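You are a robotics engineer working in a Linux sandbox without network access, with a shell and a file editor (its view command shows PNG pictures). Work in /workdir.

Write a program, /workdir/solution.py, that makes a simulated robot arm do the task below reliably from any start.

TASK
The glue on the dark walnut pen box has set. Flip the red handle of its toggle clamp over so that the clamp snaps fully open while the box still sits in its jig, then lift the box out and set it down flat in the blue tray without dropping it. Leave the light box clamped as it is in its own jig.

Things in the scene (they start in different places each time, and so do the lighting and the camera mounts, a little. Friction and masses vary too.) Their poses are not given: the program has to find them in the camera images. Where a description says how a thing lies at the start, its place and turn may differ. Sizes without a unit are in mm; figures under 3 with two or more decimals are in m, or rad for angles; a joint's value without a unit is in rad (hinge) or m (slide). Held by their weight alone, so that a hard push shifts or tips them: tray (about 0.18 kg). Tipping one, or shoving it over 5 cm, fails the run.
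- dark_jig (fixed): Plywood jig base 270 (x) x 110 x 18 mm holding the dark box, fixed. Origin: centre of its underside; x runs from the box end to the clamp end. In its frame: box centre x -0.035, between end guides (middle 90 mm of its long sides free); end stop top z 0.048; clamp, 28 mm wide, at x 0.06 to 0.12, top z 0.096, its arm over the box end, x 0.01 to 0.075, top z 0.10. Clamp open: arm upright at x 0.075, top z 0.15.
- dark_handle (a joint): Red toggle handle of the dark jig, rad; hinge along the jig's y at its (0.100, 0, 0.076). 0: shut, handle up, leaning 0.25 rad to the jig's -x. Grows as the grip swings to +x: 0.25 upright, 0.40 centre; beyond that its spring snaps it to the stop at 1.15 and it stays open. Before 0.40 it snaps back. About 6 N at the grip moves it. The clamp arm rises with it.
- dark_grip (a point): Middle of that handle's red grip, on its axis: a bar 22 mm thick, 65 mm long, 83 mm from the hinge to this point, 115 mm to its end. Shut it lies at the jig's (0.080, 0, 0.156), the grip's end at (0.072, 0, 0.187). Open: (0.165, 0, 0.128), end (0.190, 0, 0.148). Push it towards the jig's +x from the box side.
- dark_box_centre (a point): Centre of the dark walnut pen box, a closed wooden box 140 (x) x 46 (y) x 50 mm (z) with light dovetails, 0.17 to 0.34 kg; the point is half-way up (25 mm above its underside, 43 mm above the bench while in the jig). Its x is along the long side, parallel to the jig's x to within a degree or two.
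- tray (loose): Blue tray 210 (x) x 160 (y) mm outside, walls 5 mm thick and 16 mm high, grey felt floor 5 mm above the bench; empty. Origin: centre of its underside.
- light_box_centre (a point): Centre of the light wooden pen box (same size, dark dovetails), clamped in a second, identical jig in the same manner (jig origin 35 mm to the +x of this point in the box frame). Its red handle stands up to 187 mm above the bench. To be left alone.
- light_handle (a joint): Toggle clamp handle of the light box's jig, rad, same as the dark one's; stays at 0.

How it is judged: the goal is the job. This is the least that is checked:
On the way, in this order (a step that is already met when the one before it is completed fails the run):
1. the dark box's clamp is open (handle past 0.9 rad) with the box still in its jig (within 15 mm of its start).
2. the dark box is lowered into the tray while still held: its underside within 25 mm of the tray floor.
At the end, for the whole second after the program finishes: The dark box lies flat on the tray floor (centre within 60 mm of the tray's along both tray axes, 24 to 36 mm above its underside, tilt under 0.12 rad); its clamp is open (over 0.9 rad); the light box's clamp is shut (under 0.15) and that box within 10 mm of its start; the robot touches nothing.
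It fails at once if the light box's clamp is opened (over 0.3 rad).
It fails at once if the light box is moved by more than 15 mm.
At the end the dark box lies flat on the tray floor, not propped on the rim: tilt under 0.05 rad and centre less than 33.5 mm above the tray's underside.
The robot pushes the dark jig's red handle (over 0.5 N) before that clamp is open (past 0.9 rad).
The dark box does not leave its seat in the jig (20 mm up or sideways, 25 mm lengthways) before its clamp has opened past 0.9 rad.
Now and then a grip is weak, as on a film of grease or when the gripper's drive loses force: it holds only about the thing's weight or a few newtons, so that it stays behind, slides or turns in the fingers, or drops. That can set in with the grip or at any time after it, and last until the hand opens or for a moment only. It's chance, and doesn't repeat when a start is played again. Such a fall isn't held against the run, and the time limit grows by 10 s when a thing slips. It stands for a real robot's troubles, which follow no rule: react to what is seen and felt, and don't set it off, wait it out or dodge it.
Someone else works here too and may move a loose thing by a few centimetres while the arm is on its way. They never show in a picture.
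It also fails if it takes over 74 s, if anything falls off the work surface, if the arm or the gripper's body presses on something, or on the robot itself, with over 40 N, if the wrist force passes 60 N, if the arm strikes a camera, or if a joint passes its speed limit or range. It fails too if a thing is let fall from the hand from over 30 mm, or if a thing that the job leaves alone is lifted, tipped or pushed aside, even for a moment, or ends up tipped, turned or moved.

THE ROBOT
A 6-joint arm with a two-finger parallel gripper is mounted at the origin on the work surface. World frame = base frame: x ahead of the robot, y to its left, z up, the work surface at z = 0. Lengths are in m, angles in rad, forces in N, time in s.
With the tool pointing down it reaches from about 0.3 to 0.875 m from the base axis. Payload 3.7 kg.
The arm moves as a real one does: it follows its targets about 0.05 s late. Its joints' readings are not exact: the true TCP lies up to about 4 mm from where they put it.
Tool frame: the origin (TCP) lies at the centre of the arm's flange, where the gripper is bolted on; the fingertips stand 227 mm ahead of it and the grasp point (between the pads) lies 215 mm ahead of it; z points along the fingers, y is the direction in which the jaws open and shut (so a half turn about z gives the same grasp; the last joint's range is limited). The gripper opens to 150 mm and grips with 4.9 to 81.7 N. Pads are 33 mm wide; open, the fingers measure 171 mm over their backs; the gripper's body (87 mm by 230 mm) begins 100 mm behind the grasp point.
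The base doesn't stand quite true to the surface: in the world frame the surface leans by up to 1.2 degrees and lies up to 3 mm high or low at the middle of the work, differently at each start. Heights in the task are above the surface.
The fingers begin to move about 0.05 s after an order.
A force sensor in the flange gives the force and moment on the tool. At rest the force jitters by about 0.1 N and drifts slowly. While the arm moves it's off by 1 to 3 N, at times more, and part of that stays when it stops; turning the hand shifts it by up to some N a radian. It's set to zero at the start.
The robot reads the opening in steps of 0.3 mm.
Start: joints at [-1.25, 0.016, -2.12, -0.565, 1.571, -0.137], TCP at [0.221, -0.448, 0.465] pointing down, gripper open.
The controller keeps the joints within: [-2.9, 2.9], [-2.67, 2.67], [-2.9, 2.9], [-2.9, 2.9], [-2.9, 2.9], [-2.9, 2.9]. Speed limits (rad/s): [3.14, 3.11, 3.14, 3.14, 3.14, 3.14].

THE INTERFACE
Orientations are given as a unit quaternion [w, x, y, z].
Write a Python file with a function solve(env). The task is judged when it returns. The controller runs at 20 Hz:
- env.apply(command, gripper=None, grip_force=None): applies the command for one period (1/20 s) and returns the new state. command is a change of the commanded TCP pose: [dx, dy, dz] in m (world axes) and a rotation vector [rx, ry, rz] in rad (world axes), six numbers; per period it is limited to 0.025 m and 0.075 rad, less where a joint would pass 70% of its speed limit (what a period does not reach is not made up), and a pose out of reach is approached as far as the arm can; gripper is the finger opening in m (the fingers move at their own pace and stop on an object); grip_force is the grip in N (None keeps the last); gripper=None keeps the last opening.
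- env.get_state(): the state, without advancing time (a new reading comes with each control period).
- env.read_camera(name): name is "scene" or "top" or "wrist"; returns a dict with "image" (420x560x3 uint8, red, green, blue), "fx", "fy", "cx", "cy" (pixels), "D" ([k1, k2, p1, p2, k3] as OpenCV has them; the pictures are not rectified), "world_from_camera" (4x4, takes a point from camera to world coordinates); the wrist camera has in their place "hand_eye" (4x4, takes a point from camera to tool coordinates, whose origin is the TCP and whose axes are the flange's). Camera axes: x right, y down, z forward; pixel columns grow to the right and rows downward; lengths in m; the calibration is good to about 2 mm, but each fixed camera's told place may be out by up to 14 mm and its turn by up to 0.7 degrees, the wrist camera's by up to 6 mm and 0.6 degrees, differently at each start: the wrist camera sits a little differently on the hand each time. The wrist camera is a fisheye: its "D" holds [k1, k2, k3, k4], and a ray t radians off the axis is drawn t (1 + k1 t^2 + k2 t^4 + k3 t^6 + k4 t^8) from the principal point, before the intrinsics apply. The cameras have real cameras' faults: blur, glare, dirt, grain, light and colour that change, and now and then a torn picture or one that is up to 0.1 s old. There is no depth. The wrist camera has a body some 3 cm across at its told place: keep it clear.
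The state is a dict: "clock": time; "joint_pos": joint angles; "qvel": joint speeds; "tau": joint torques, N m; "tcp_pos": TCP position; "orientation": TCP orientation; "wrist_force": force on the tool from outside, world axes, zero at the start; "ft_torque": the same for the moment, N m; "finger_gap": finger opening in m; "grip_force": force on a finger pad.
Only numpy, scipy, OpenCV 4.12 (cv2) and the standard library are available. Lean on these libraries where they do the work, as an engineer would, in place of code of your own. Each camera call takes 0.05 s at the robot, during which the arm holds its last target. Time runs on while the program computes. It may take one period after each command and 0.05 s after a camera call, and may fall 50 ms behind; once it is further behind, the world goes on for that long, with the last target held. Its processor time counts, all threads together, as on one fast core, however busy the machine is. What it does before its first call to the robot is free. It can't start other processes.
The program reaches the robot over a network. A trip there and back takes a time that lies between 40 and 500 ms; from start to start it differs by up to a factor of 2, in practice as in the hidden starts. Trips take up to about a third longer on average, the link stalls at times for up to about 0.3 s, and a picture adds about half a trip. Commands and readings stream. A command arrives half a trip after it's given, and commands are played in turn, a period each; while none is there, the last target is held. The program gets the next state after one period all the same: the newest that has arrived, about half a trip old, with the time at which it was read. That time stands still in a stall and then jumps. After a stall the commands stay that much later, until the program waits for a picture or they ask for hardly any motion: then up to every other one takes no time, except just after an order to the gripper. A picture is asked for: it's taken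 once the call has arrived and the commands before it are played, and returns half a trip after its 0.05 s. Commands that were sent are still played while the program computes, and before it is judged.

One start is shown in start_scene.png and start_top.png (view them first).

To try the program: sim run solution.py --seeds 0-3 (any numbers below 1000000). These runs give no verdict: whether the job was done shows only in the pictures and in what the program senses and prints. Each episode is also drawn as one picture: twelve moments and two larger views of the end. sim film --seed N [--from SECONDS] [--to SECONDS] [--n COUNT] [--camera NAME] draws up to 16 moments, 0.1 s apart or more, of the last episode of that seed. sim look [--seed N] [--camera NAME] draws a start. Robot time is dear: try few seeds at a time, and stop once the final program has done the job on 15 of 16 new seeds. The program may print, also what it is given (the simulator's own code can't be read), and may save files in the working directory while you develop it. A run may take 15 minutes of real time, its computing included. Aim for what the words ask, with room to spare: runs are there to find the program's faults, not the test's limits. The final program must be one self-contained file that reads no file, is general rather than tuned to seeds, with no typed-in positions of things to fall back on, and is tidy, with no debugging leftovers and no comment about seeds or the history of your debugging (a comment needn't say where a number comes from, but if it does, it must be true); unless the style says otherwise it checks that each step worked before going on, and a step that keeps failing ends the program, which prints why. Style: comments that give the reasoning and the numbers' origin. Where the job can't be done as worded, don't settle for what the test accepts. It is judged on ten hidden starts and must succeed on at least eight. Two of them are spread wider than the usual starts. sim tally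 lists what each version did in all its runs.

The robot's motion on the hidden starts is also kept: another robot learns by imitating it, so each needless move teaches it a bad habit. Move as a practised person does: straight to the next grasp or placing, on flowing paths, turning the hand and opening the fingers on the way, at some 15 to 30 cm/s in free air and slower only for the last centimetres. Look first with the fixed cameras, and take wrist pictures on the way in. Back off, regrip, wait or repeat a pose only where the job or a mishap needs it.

View /workdir/start_scene.png

View /workdir/start_top.png

```bash
cd /workdir; ls -la; sim --help; sim run --help; sim look --help; sim film --help; nproc; python3 -V
```

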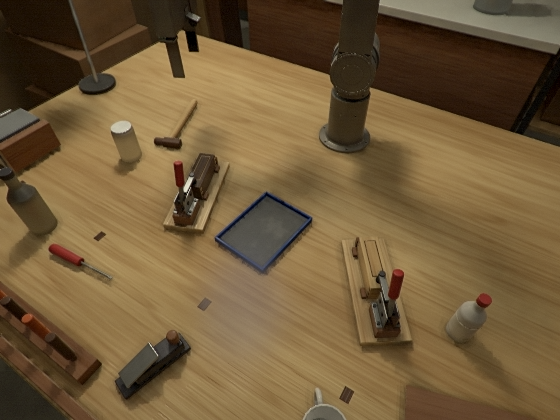

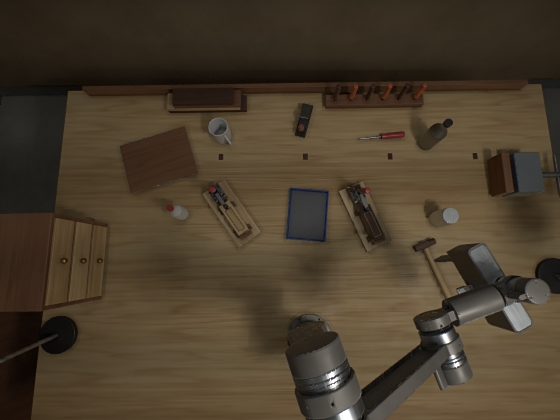

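```text
total 564
drwxr-xr-x  3 agent agent   4096 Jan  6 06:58 .
drwxr-xr-x 23 root  root    4096 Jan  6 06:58 ..
drwxr-xr-x  2 agent agent   4096 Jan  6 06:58 pics
-rw-r--r--  1 agent agent 325185 Jan  1  1970 start_scene.png
-rw-r--r--  1 agent agent 235267 Jan  1  1970 start_top.png
usage: sim [-h] {run,look,film,tally} ...

positional arguments:
  {run,look,film,tally}

options:
  -h, --help            show this help message and exit
usage: sim run [-h] [--seeds SEEDS] [--film] program

positional arguments:
  program

options:
  -h, --help     show this help message and exit
  --seeds SEEDS
  --film
usage: sim look [-h] [--seed SEED] [--camera CAMERA]

options:
  -h, --help       show this help message and exit
  --seed SEED
  --camera CAMERA
usage: sim film [-h] [--seed SEED] [--from START] [--to STOP] [--n N]
                [--camera CAMERA]

options:
  -h, --help       show this help message and exit
  --seed SEED
  --from START
  --to STOP
  --n N
  --camera CAMERA
4
Python 3.13.15
```

```bash
cd /workdir; mkdir -p dev; cat > dev/grab.py <<'E'
import numpy as np, pickle, time, os
def solve(env):
    s=env.get_state(); print(s)
    d={'state':s}
    for n in ('scene','top','wrist'):
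        c=env.read_camera(n); d[n]=c
        print(n,{k:(np.round(v,4).tolist()) for k,v in c.items() if k!='image'}, env.get_state()['clock'])
    i=len([f for f in os.listdir('dev') if f.startswith('start')])
    pickle.dump(d,open('dev/start%d.pkl'%i,'wb'))
E
time sim run dev/grab.py --seeds 0-1; ls dev pics; sim tally
```

```text
seed 0: ran (1.76 s)
  peaks (forces smoothed over 0.04 s; joint_speed as a share of its limit): {'wrist_N': 0.02, 'joint_speed': 0.0}
  printed:
    {'clock': 0.0, 'joint_pos': array([-1.24980582,  0.01620816, -2.12045532, -0.56427322,  1.57080111,
           -0.13682074]), 'qvel': array([ 0.00151688, -0.00339284, -0.00278274, -0.00071039, -0.00186332,
            0.00027839]), 'tau': array([-9.48554892e-02, -2.07967360e+01,  1.68173804e+01, -4.77708345e+00,
           -5.86013619e-03,  3.77204187e-03]), 'tcp_pos': array([ 0.22094398, -0.44832234,  0.46476271]), 'orientation': array([-5.11171404e-04,  8.49112737e-01, -5.28211060e-01, -6.11445760e-04]), 'wrist_force': array([0., 0., 0.]), 'ft_torque': array([-4.57135320e-05, -6.43204000e-04,  3.89080789e-04]), 'grip_force': 0.0, 'finger_gap': 0.15006}
    scene {'fx': 378.0992, 'fy': 377.6208, 'cx': 283.5717, 'cy': 209.7508, 'D': [-0.0562, 0.0644, 0.0006, 0.0008, -0.0208], 'world_from_camera': [[-0.5409, 0.6496, -0.5342, 0.9585], [0.8408, 0.4352, -0.3221, 0.3511], [0.0233, -0.6234, -0.7816, 0.8176], [0.0, 0.0, 0.0, 1.0]]} 0.1167
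    top {'fx': 304.605, 'fy': 304.605, 'cx': 287.2525, 'cy': 210.515, 'D': [0.0, 0.0, 0.0, 0.0, 0.0], 'world_from_camera': [[-0.013, -0.9825, 0.1859, 0.2866], [-0.9999, 0.0146, 0.0074, 0.0365], [-0.01, -0.1858, -0.9825, 1.2408], [0.0, 0.0, 0.0, 1.0]]} 0.275
    wrist {'fx': 262.4125, 'fy': 262.465, 'cx': 282.23, 'cy': 219.7445, 'D': [-0.0225, 0.001, -0.0017, -0.0], 'hand_eye': [[0.0001, -0.9721, -0.2344, 0.077], [1.0, -0.0002, 0.0011, -0.0033], [-0.0011, -0.2344, 0.9721, 0.0204], [0.0, 0.0, 0.0, 1.0]]} 0.425
seed 1: ran (1.72 s)
  peaks (forces smoothed over 0.04 s; joint_speed as a share of its limit): {'wrist_N': 0.03, 'joint_speed': 0.0}
  printed:
    {'clock': 0.0, 'joint_pos': array([-1.2498042 ,  0.01619487, -2.1196375 , -0.56428033,  1.57079494,
           -0.13679468]), 'qvel': array([-0.00063115, -0.00187021, -0.00192291, -0.00041509,  0.00298881,
            0.0025934 ]), 'tau': array([ 2.75866250e-01, -2.09280940e+01,  1.82558449e+01, -4.76996846e+00,
            3.15481638e-02,  9.13773112e-03]), 'tcp_pos': array([ 0.22100184, -0.4484948 ,  0.4651703 ]), 'orientation': array([-2.40946200e-04,  8.49106494e-01, -5.28221562e-01, -2.91071251e-04]), 'wrist_force': array([0., 0., 0.]), 'ft_torque': array([0.0074551 , 0.00496978, 0.00280916]), 'grip_force': 0.0, 'finger_gap': 0.15006}
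    scene {'fx': 378.0992, 'fy': 377.6208, 'cx': 283.5717, 'cy': 209.7508, 'D': [-0.0562, 0.0644, 0.0006, 0.0008, -0.0208], 'world_from_camera': [[-0.5013, 0.6562, -0.564, 0.9771], [0.8651, 0.3921, -0.3128, 0.342], [0.0159, -0.6447, -0.7643, 0.7573], [0.0, 0.0, 0.0, 1.0]]} 0.1167
    top {'fx': 304.605, 'fy': 304.605, 'cx': 287.2525, 'cy': 210.515, 'D': [0.0, 0.0, 0.0, 0.0, 0.0], 'world_from_camera': [[-0.0197, -0.9837, 0.1788, 0.2796], [-0.9998, 0.0209, 0.0048, 0.0653], [-0.0085, -0.1787, -0.9839, 1.2565], [0.0, 0.0, 0.0, 1.0]]} 0.25
    wrist {'fx': 262.4125, 'fy': 262.465, 'cx': 282.23, 'cy': 219.7445, 'D': [-0.0225, 0.001, -0.0017, -0.0], 'hand_eye': [[0.0001, -0.9721, -0.2344, 0.077], [1.0, -0.0002, 0.0011, -0.0033], [-0.0011, -0.2344, 0.9721, 0.0204], [0.0, 0.0, 0.0, 1.0]]} 0.3917
2 run
dev:
grab.py
start0.pkl
start1.pkl

pics:
version 1, dev/grab.py: 2 runs, on seeds 0-1; peak wrist force 0 N, highest fall 0 mm, largest shift of a thing to be left alone 0 mm
The program as it stands hasn't run.

real	0m2.902s
user	0m0.014s
sys	0m0.014s
```

```bash
cd /workdir; time sim look --seed 2; sim look --seed 2 --camera top;  sim look --seed 2 --camera wrist; ls pics; python3 -c "
import cv2,pickle,numpy as np
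ims=[]
for i in (0,1):
    d=pickle.load(open(f'dev/start{i}.pkl','rb'))
    ims.append(np.hstack([d[n]['image'][...,::-1] for n in ('scene','top','wrist')]))
cv2.imwrite('dev/a.png',np.vstack(ims))
"; python3 -c "import matplotlib" ; pip list 2>/dev/null
```

View /workdir/dev/a.png

```text
picture: /workdir/pics/look_1.png
picture: /workdir/pics/look_2.png
picture: /workdir/pics/look_3.png
look_1.png
look_2.png
look_3.png

real	0m1.587s
user	0m0.017s
sys	0m0.013s
Traceback (most recent call last):
  File "<string>", line 1, in <module>
    import matplotlib
ModuleNotFoundError: No module named 'matplotlib'
```

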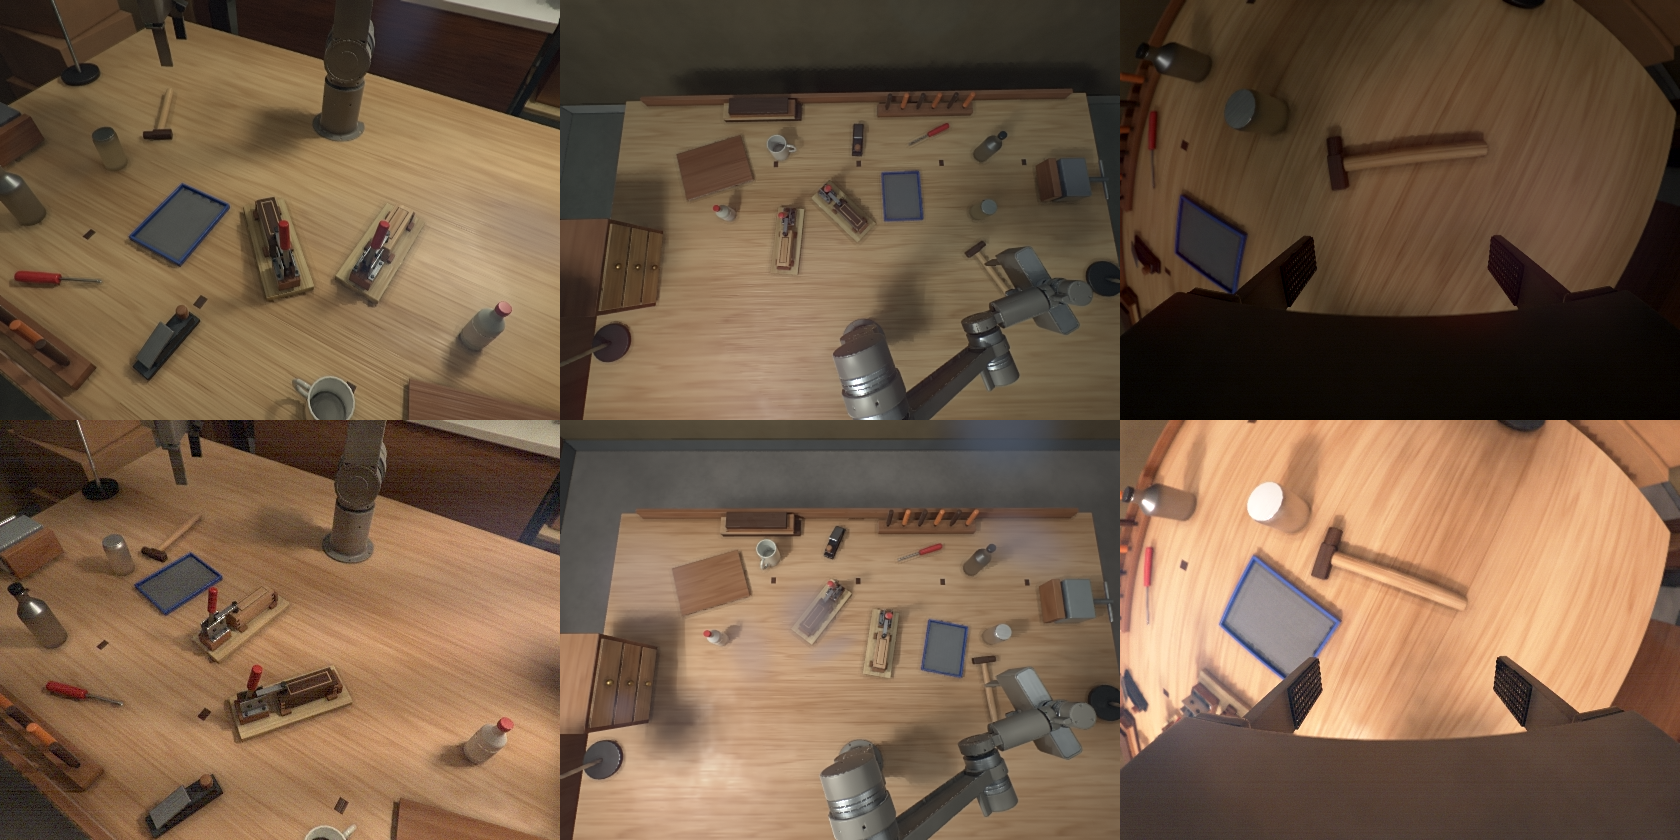

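```bash
cd /workdir; sim run dev/grab.py --seeds 2-17 | grep -E "^seed|wrist \{" | cut -c1-60,250-; python3 -c "
import cv2,pickle,numpy as np
for n in ('scene','top'):
  ims=[]
  for i in range(2,18):
    d=pickle.load(open(f'dev/start{i}.pkl','rb'))
    ims.append(d[n]['image'][...,::-1])
  cv2.imwrite(f'dev/{n}.png',np.vstack([np.hstack(ims[k:k+4]) for k in range(0,16,4)]))
"; ls dev
```

View /workdir/dev/scene.png

View /workdir/dev/top.png

```text
seed 2: ran (1.82 s)
    wrist {'fx': 262.4125, 'fy': 262.465, 'cx': 282.23, 'cy' 0.475
seed 3: ran (1.81 s)
    wrist {'fx': 262.4125, 'fy': 262.465, 'cx': 282.23, 'cy' 0.4667
seed 4: ran (1.75 s)
    wrist {'fx': 262.4125, 'fy': 262.465, 'cx': 282.23, 'cy' 0.4167
seed 5: ran (1.92 s)
    wrist {'fx': 262.4125, 'fy': 262.465, 'cx': 282.23, 'cy' 0.575
seed 6: ran (1.76 s)
    wrist {'fx': 262.4125, 'fy': 262.465, 'cx': 282.23, 'cy' 0.425
seed 7: ran (1.81 s)
    wrist {'fx': 262.4125, 'fy': 262.465, 'cx': 282.23, 'cy' 0.4667
seed 8: ran (1.84 s)
    wrist {'fx': 262.4125, 'fy': 262.465, 'cx': 282.23, 'cy' 0.5
seed 9: ran (1.89 s)
    wrist {'fx': 262.4125, 'fy': 262.465, 'cx': 282.23, 'cy' 0.5417
seed 10: ran (1.72 s)
    wrist {'fx': 262.4125, 'fy': 262.465, 'cx': 282.23, 'cy' 0.3917
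seed 11: ran (1.91 s)
    wrist {'fx': 262.4125, 'fy': 262.465, 'cx': 282.23, 'cy' 0.5583
seed 12: ran (1.82 s)
    wrist {'fx': 262.4125, 'fy': 262.465, 'cx': 282.23, 'cy' 0.475
seed 13: ran (1.91 s)
    wrist {'fx': 262.4125, 'fy': 262.465, 'cx': 282.23, 'cy' 0.5583
seed 14: ran (1.88 s)
    wrist {'fx': 262.4125, 'fy': 262.465, 'cx': 282.23, 'cy' 0.5333
seed 15: ran (1.79 s)
    wrist {'fx': 262.4125, 'fy': 262.465, 'cx': 282.23, 'cy' 0.4583
seed 16: ran (1.77 s)
    wrist {'fx': 262.4125, 'fy': 262.465, 'cx': 282.23, 'cy' 0.4417
seed 17: ran (1.76 s)
    wrist {'fx': 262.4125, 'fy': 262.465, 'cx': 282.23, 'cy' 0.425
a.png
grab.py
scene.png
start0.pkl
start1.pkl
start10.pkl
start11.pkl
start12.pkl
start13.pkl
start14.pkl
start15.pkl
start16.pkl
start17.pkl
start2.pkl
start3.pkl
start4.pkl
start5.pkl
start6.pkl
start7.pkl
start8.pkl
start9.pkl
top.png
```

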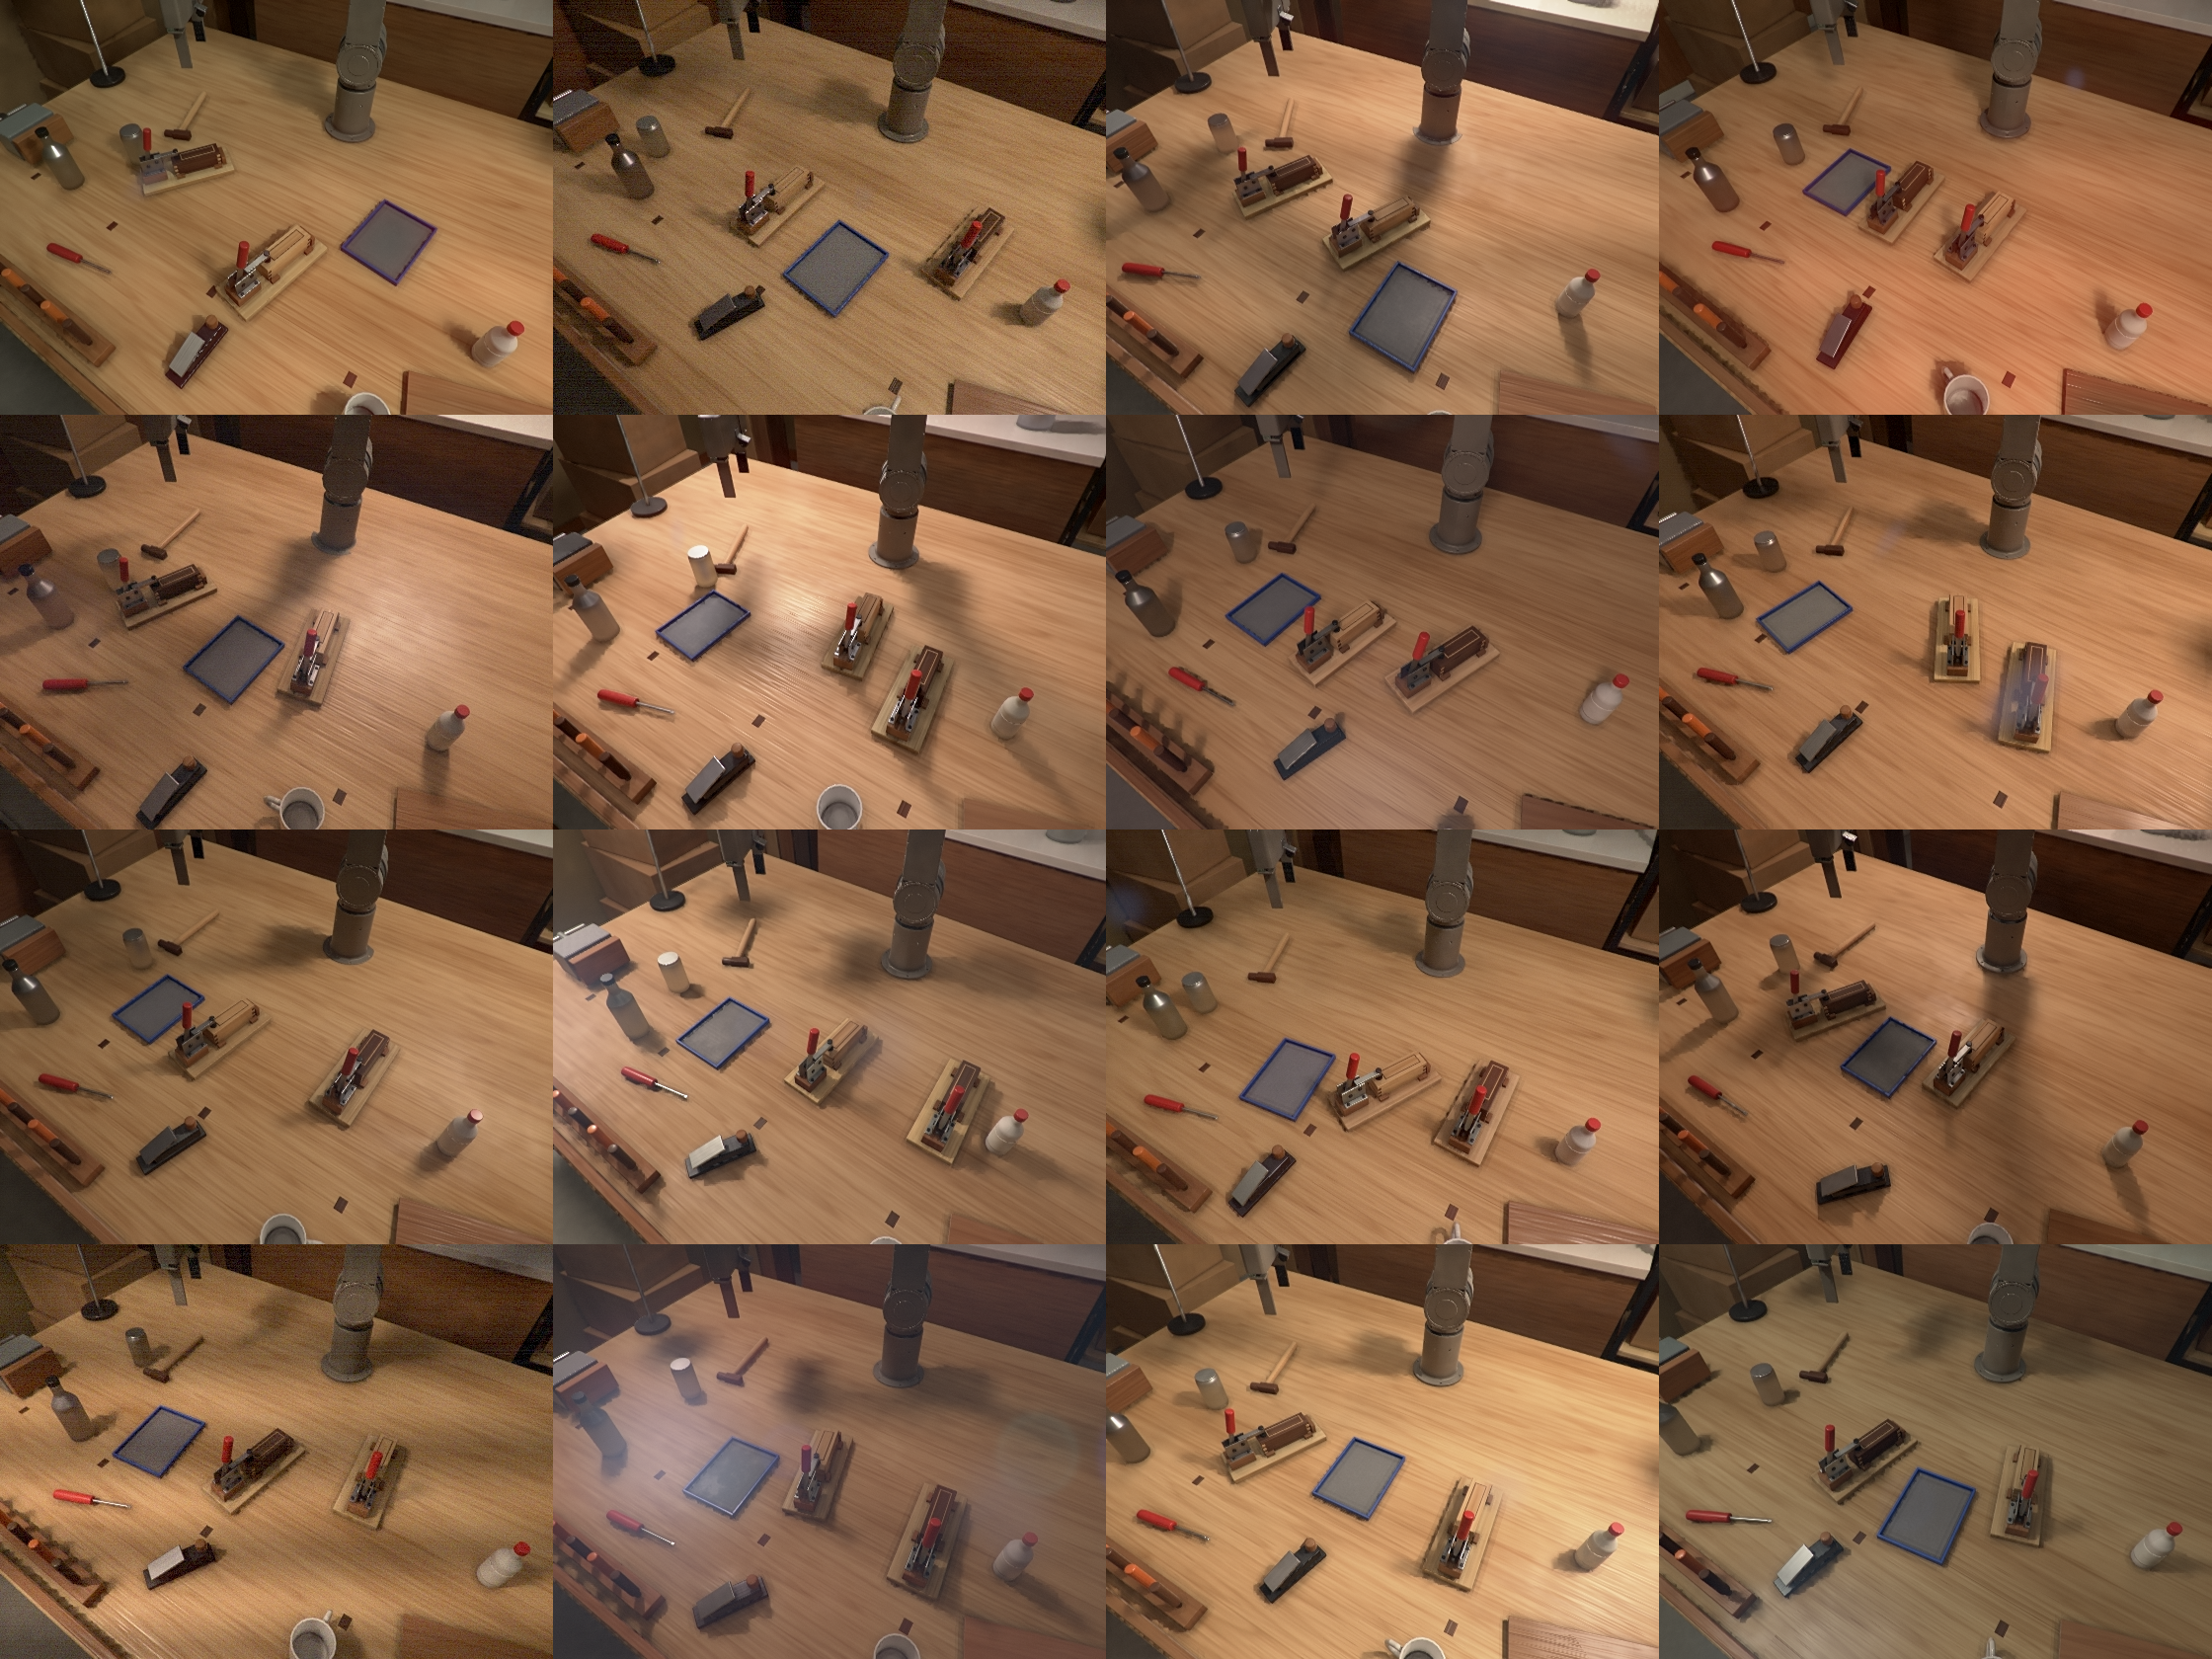

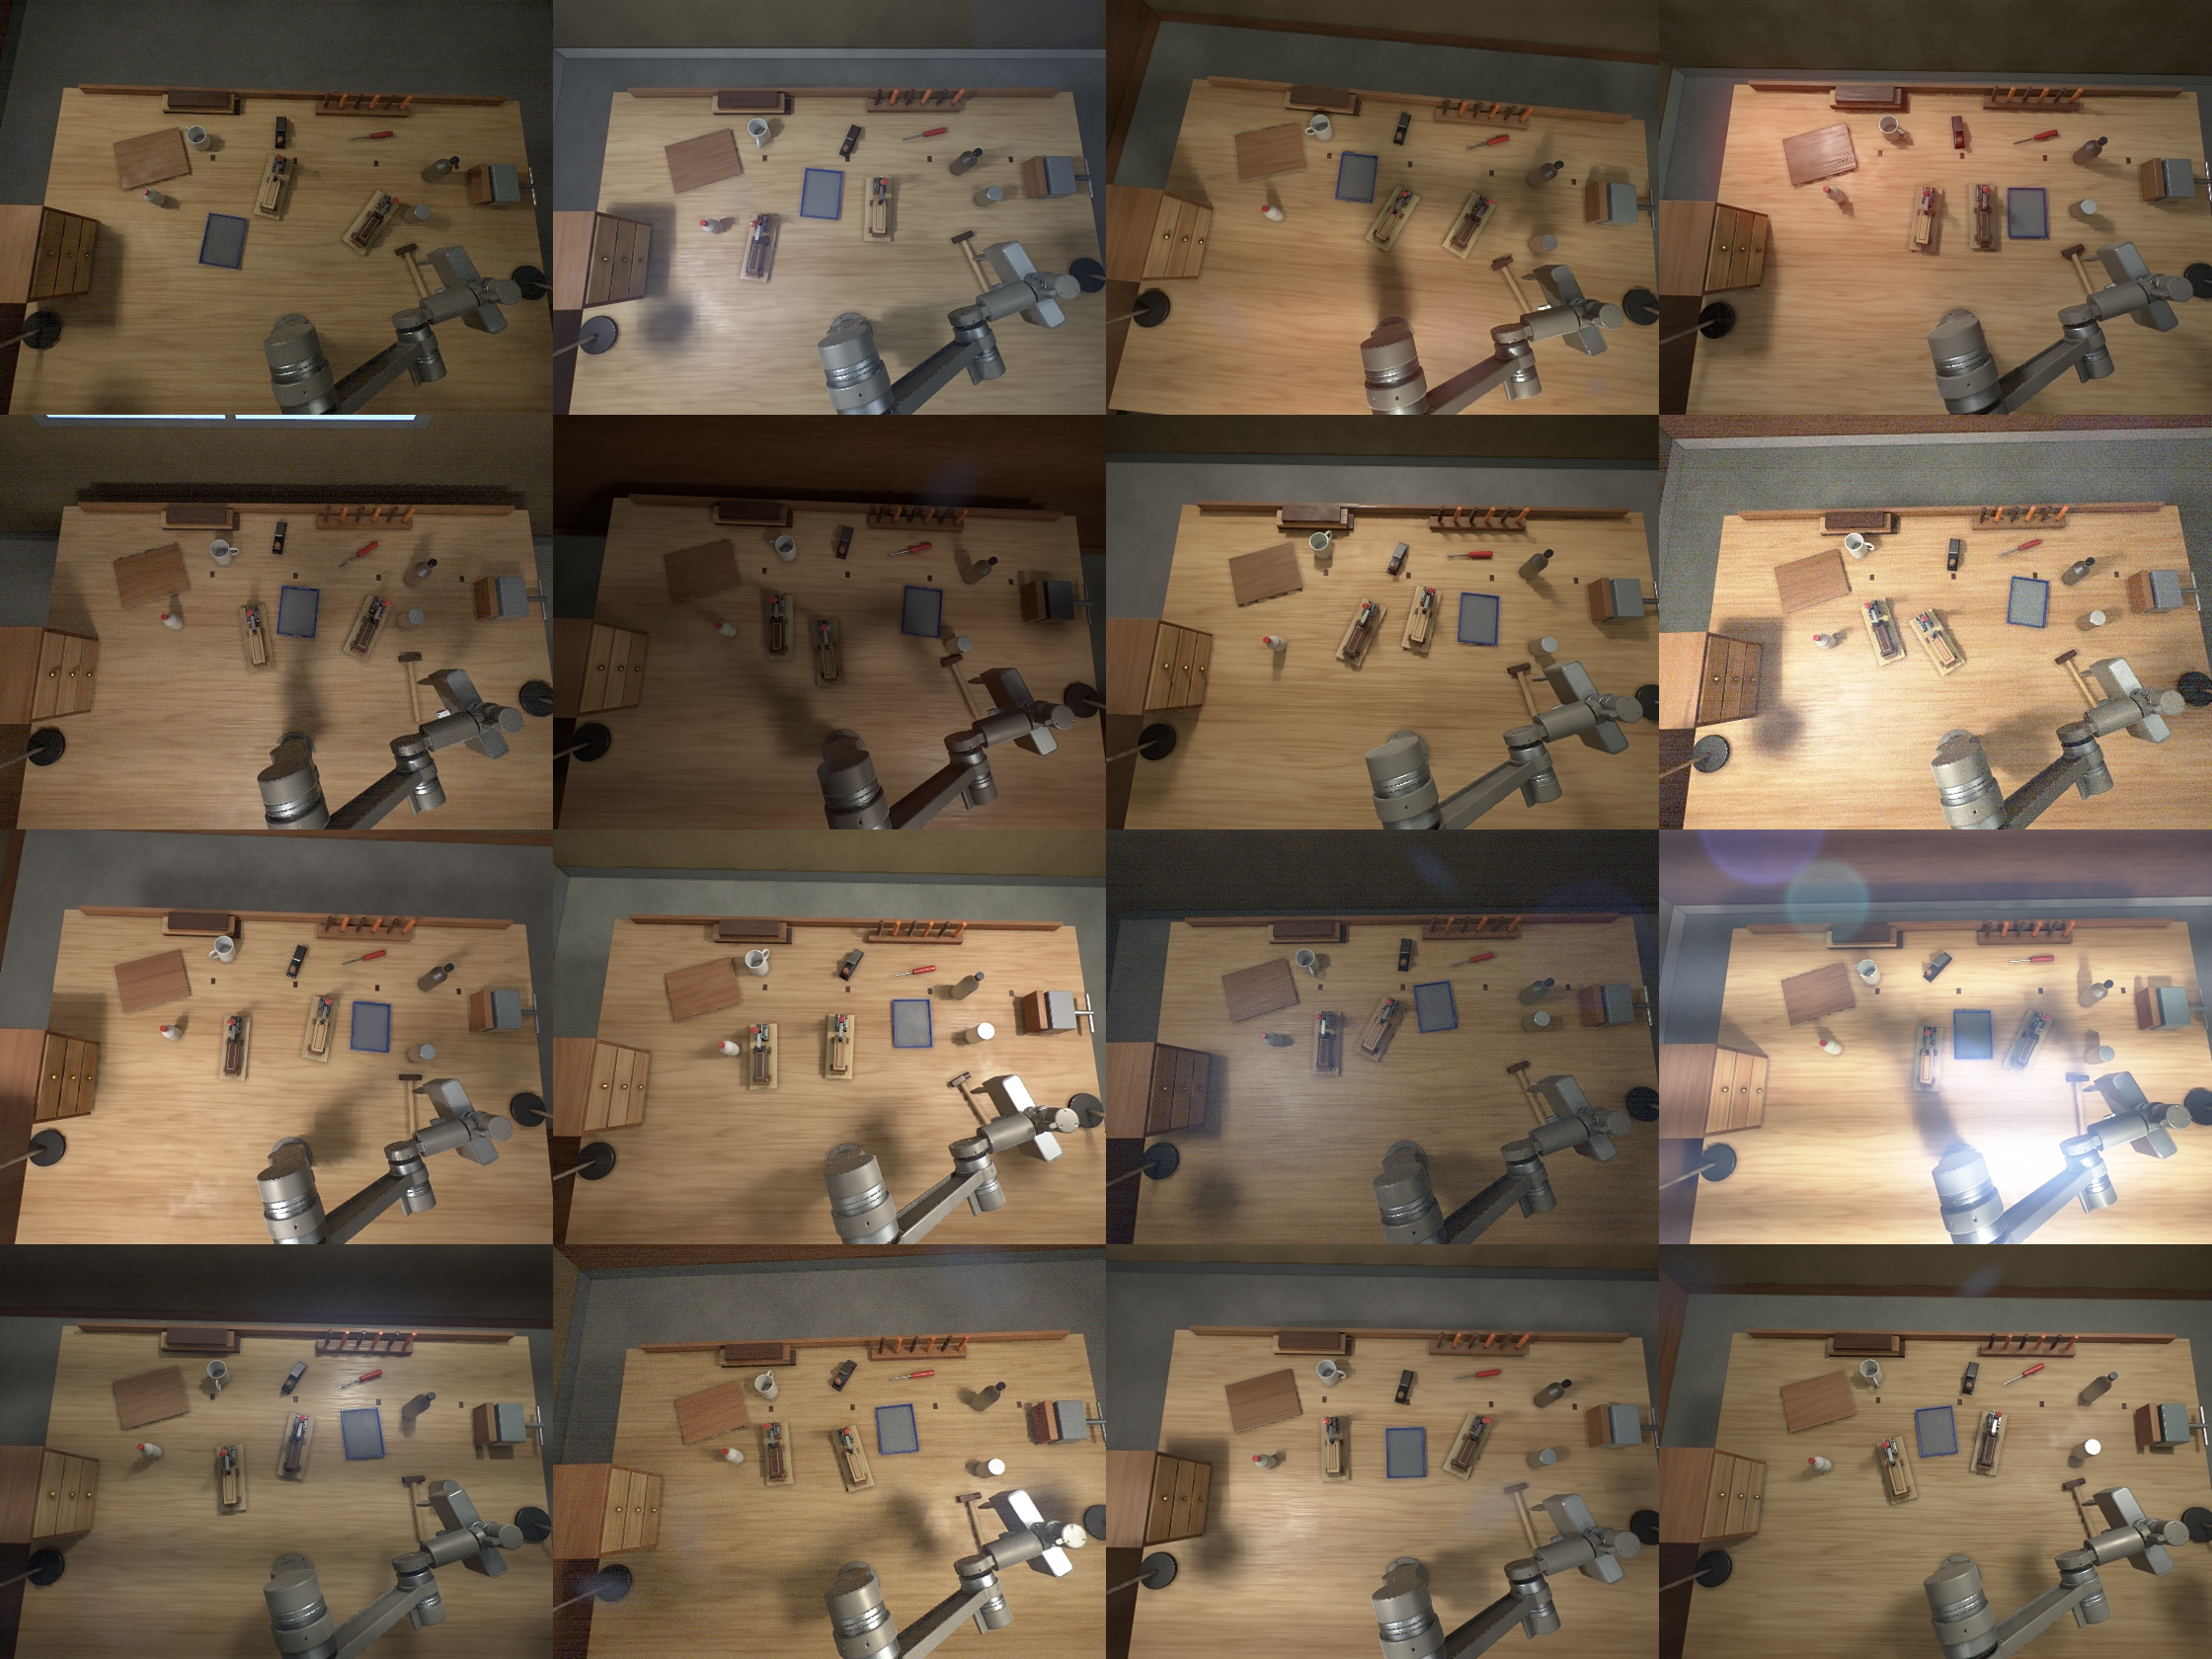

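```bash
cd /workdir; python3 -c "
import cv2,pickle,numpy as np
L=lambda i,n: pickle.load(open(f'dev/start{i}.pkl','rb'))[n]['image'][...,::-1]
z=lambda im,x,y,w=160,h=130: cv2.resize(im[y:y+h,x:x+w],None,fx=5,fy=5,interpolation=cv2.INTER_CUBIC)
cv2.imwrite('dev/a.png',np.vstack([np.hstack([z(L(1,'scene'),210,210),z(L(2,'scene'),190,205)]),np.hstack([z(L(11,'scene'),330,205),z(L(0,'scene'),200,185)])]))
"
```

View /workdir/dev/a.png

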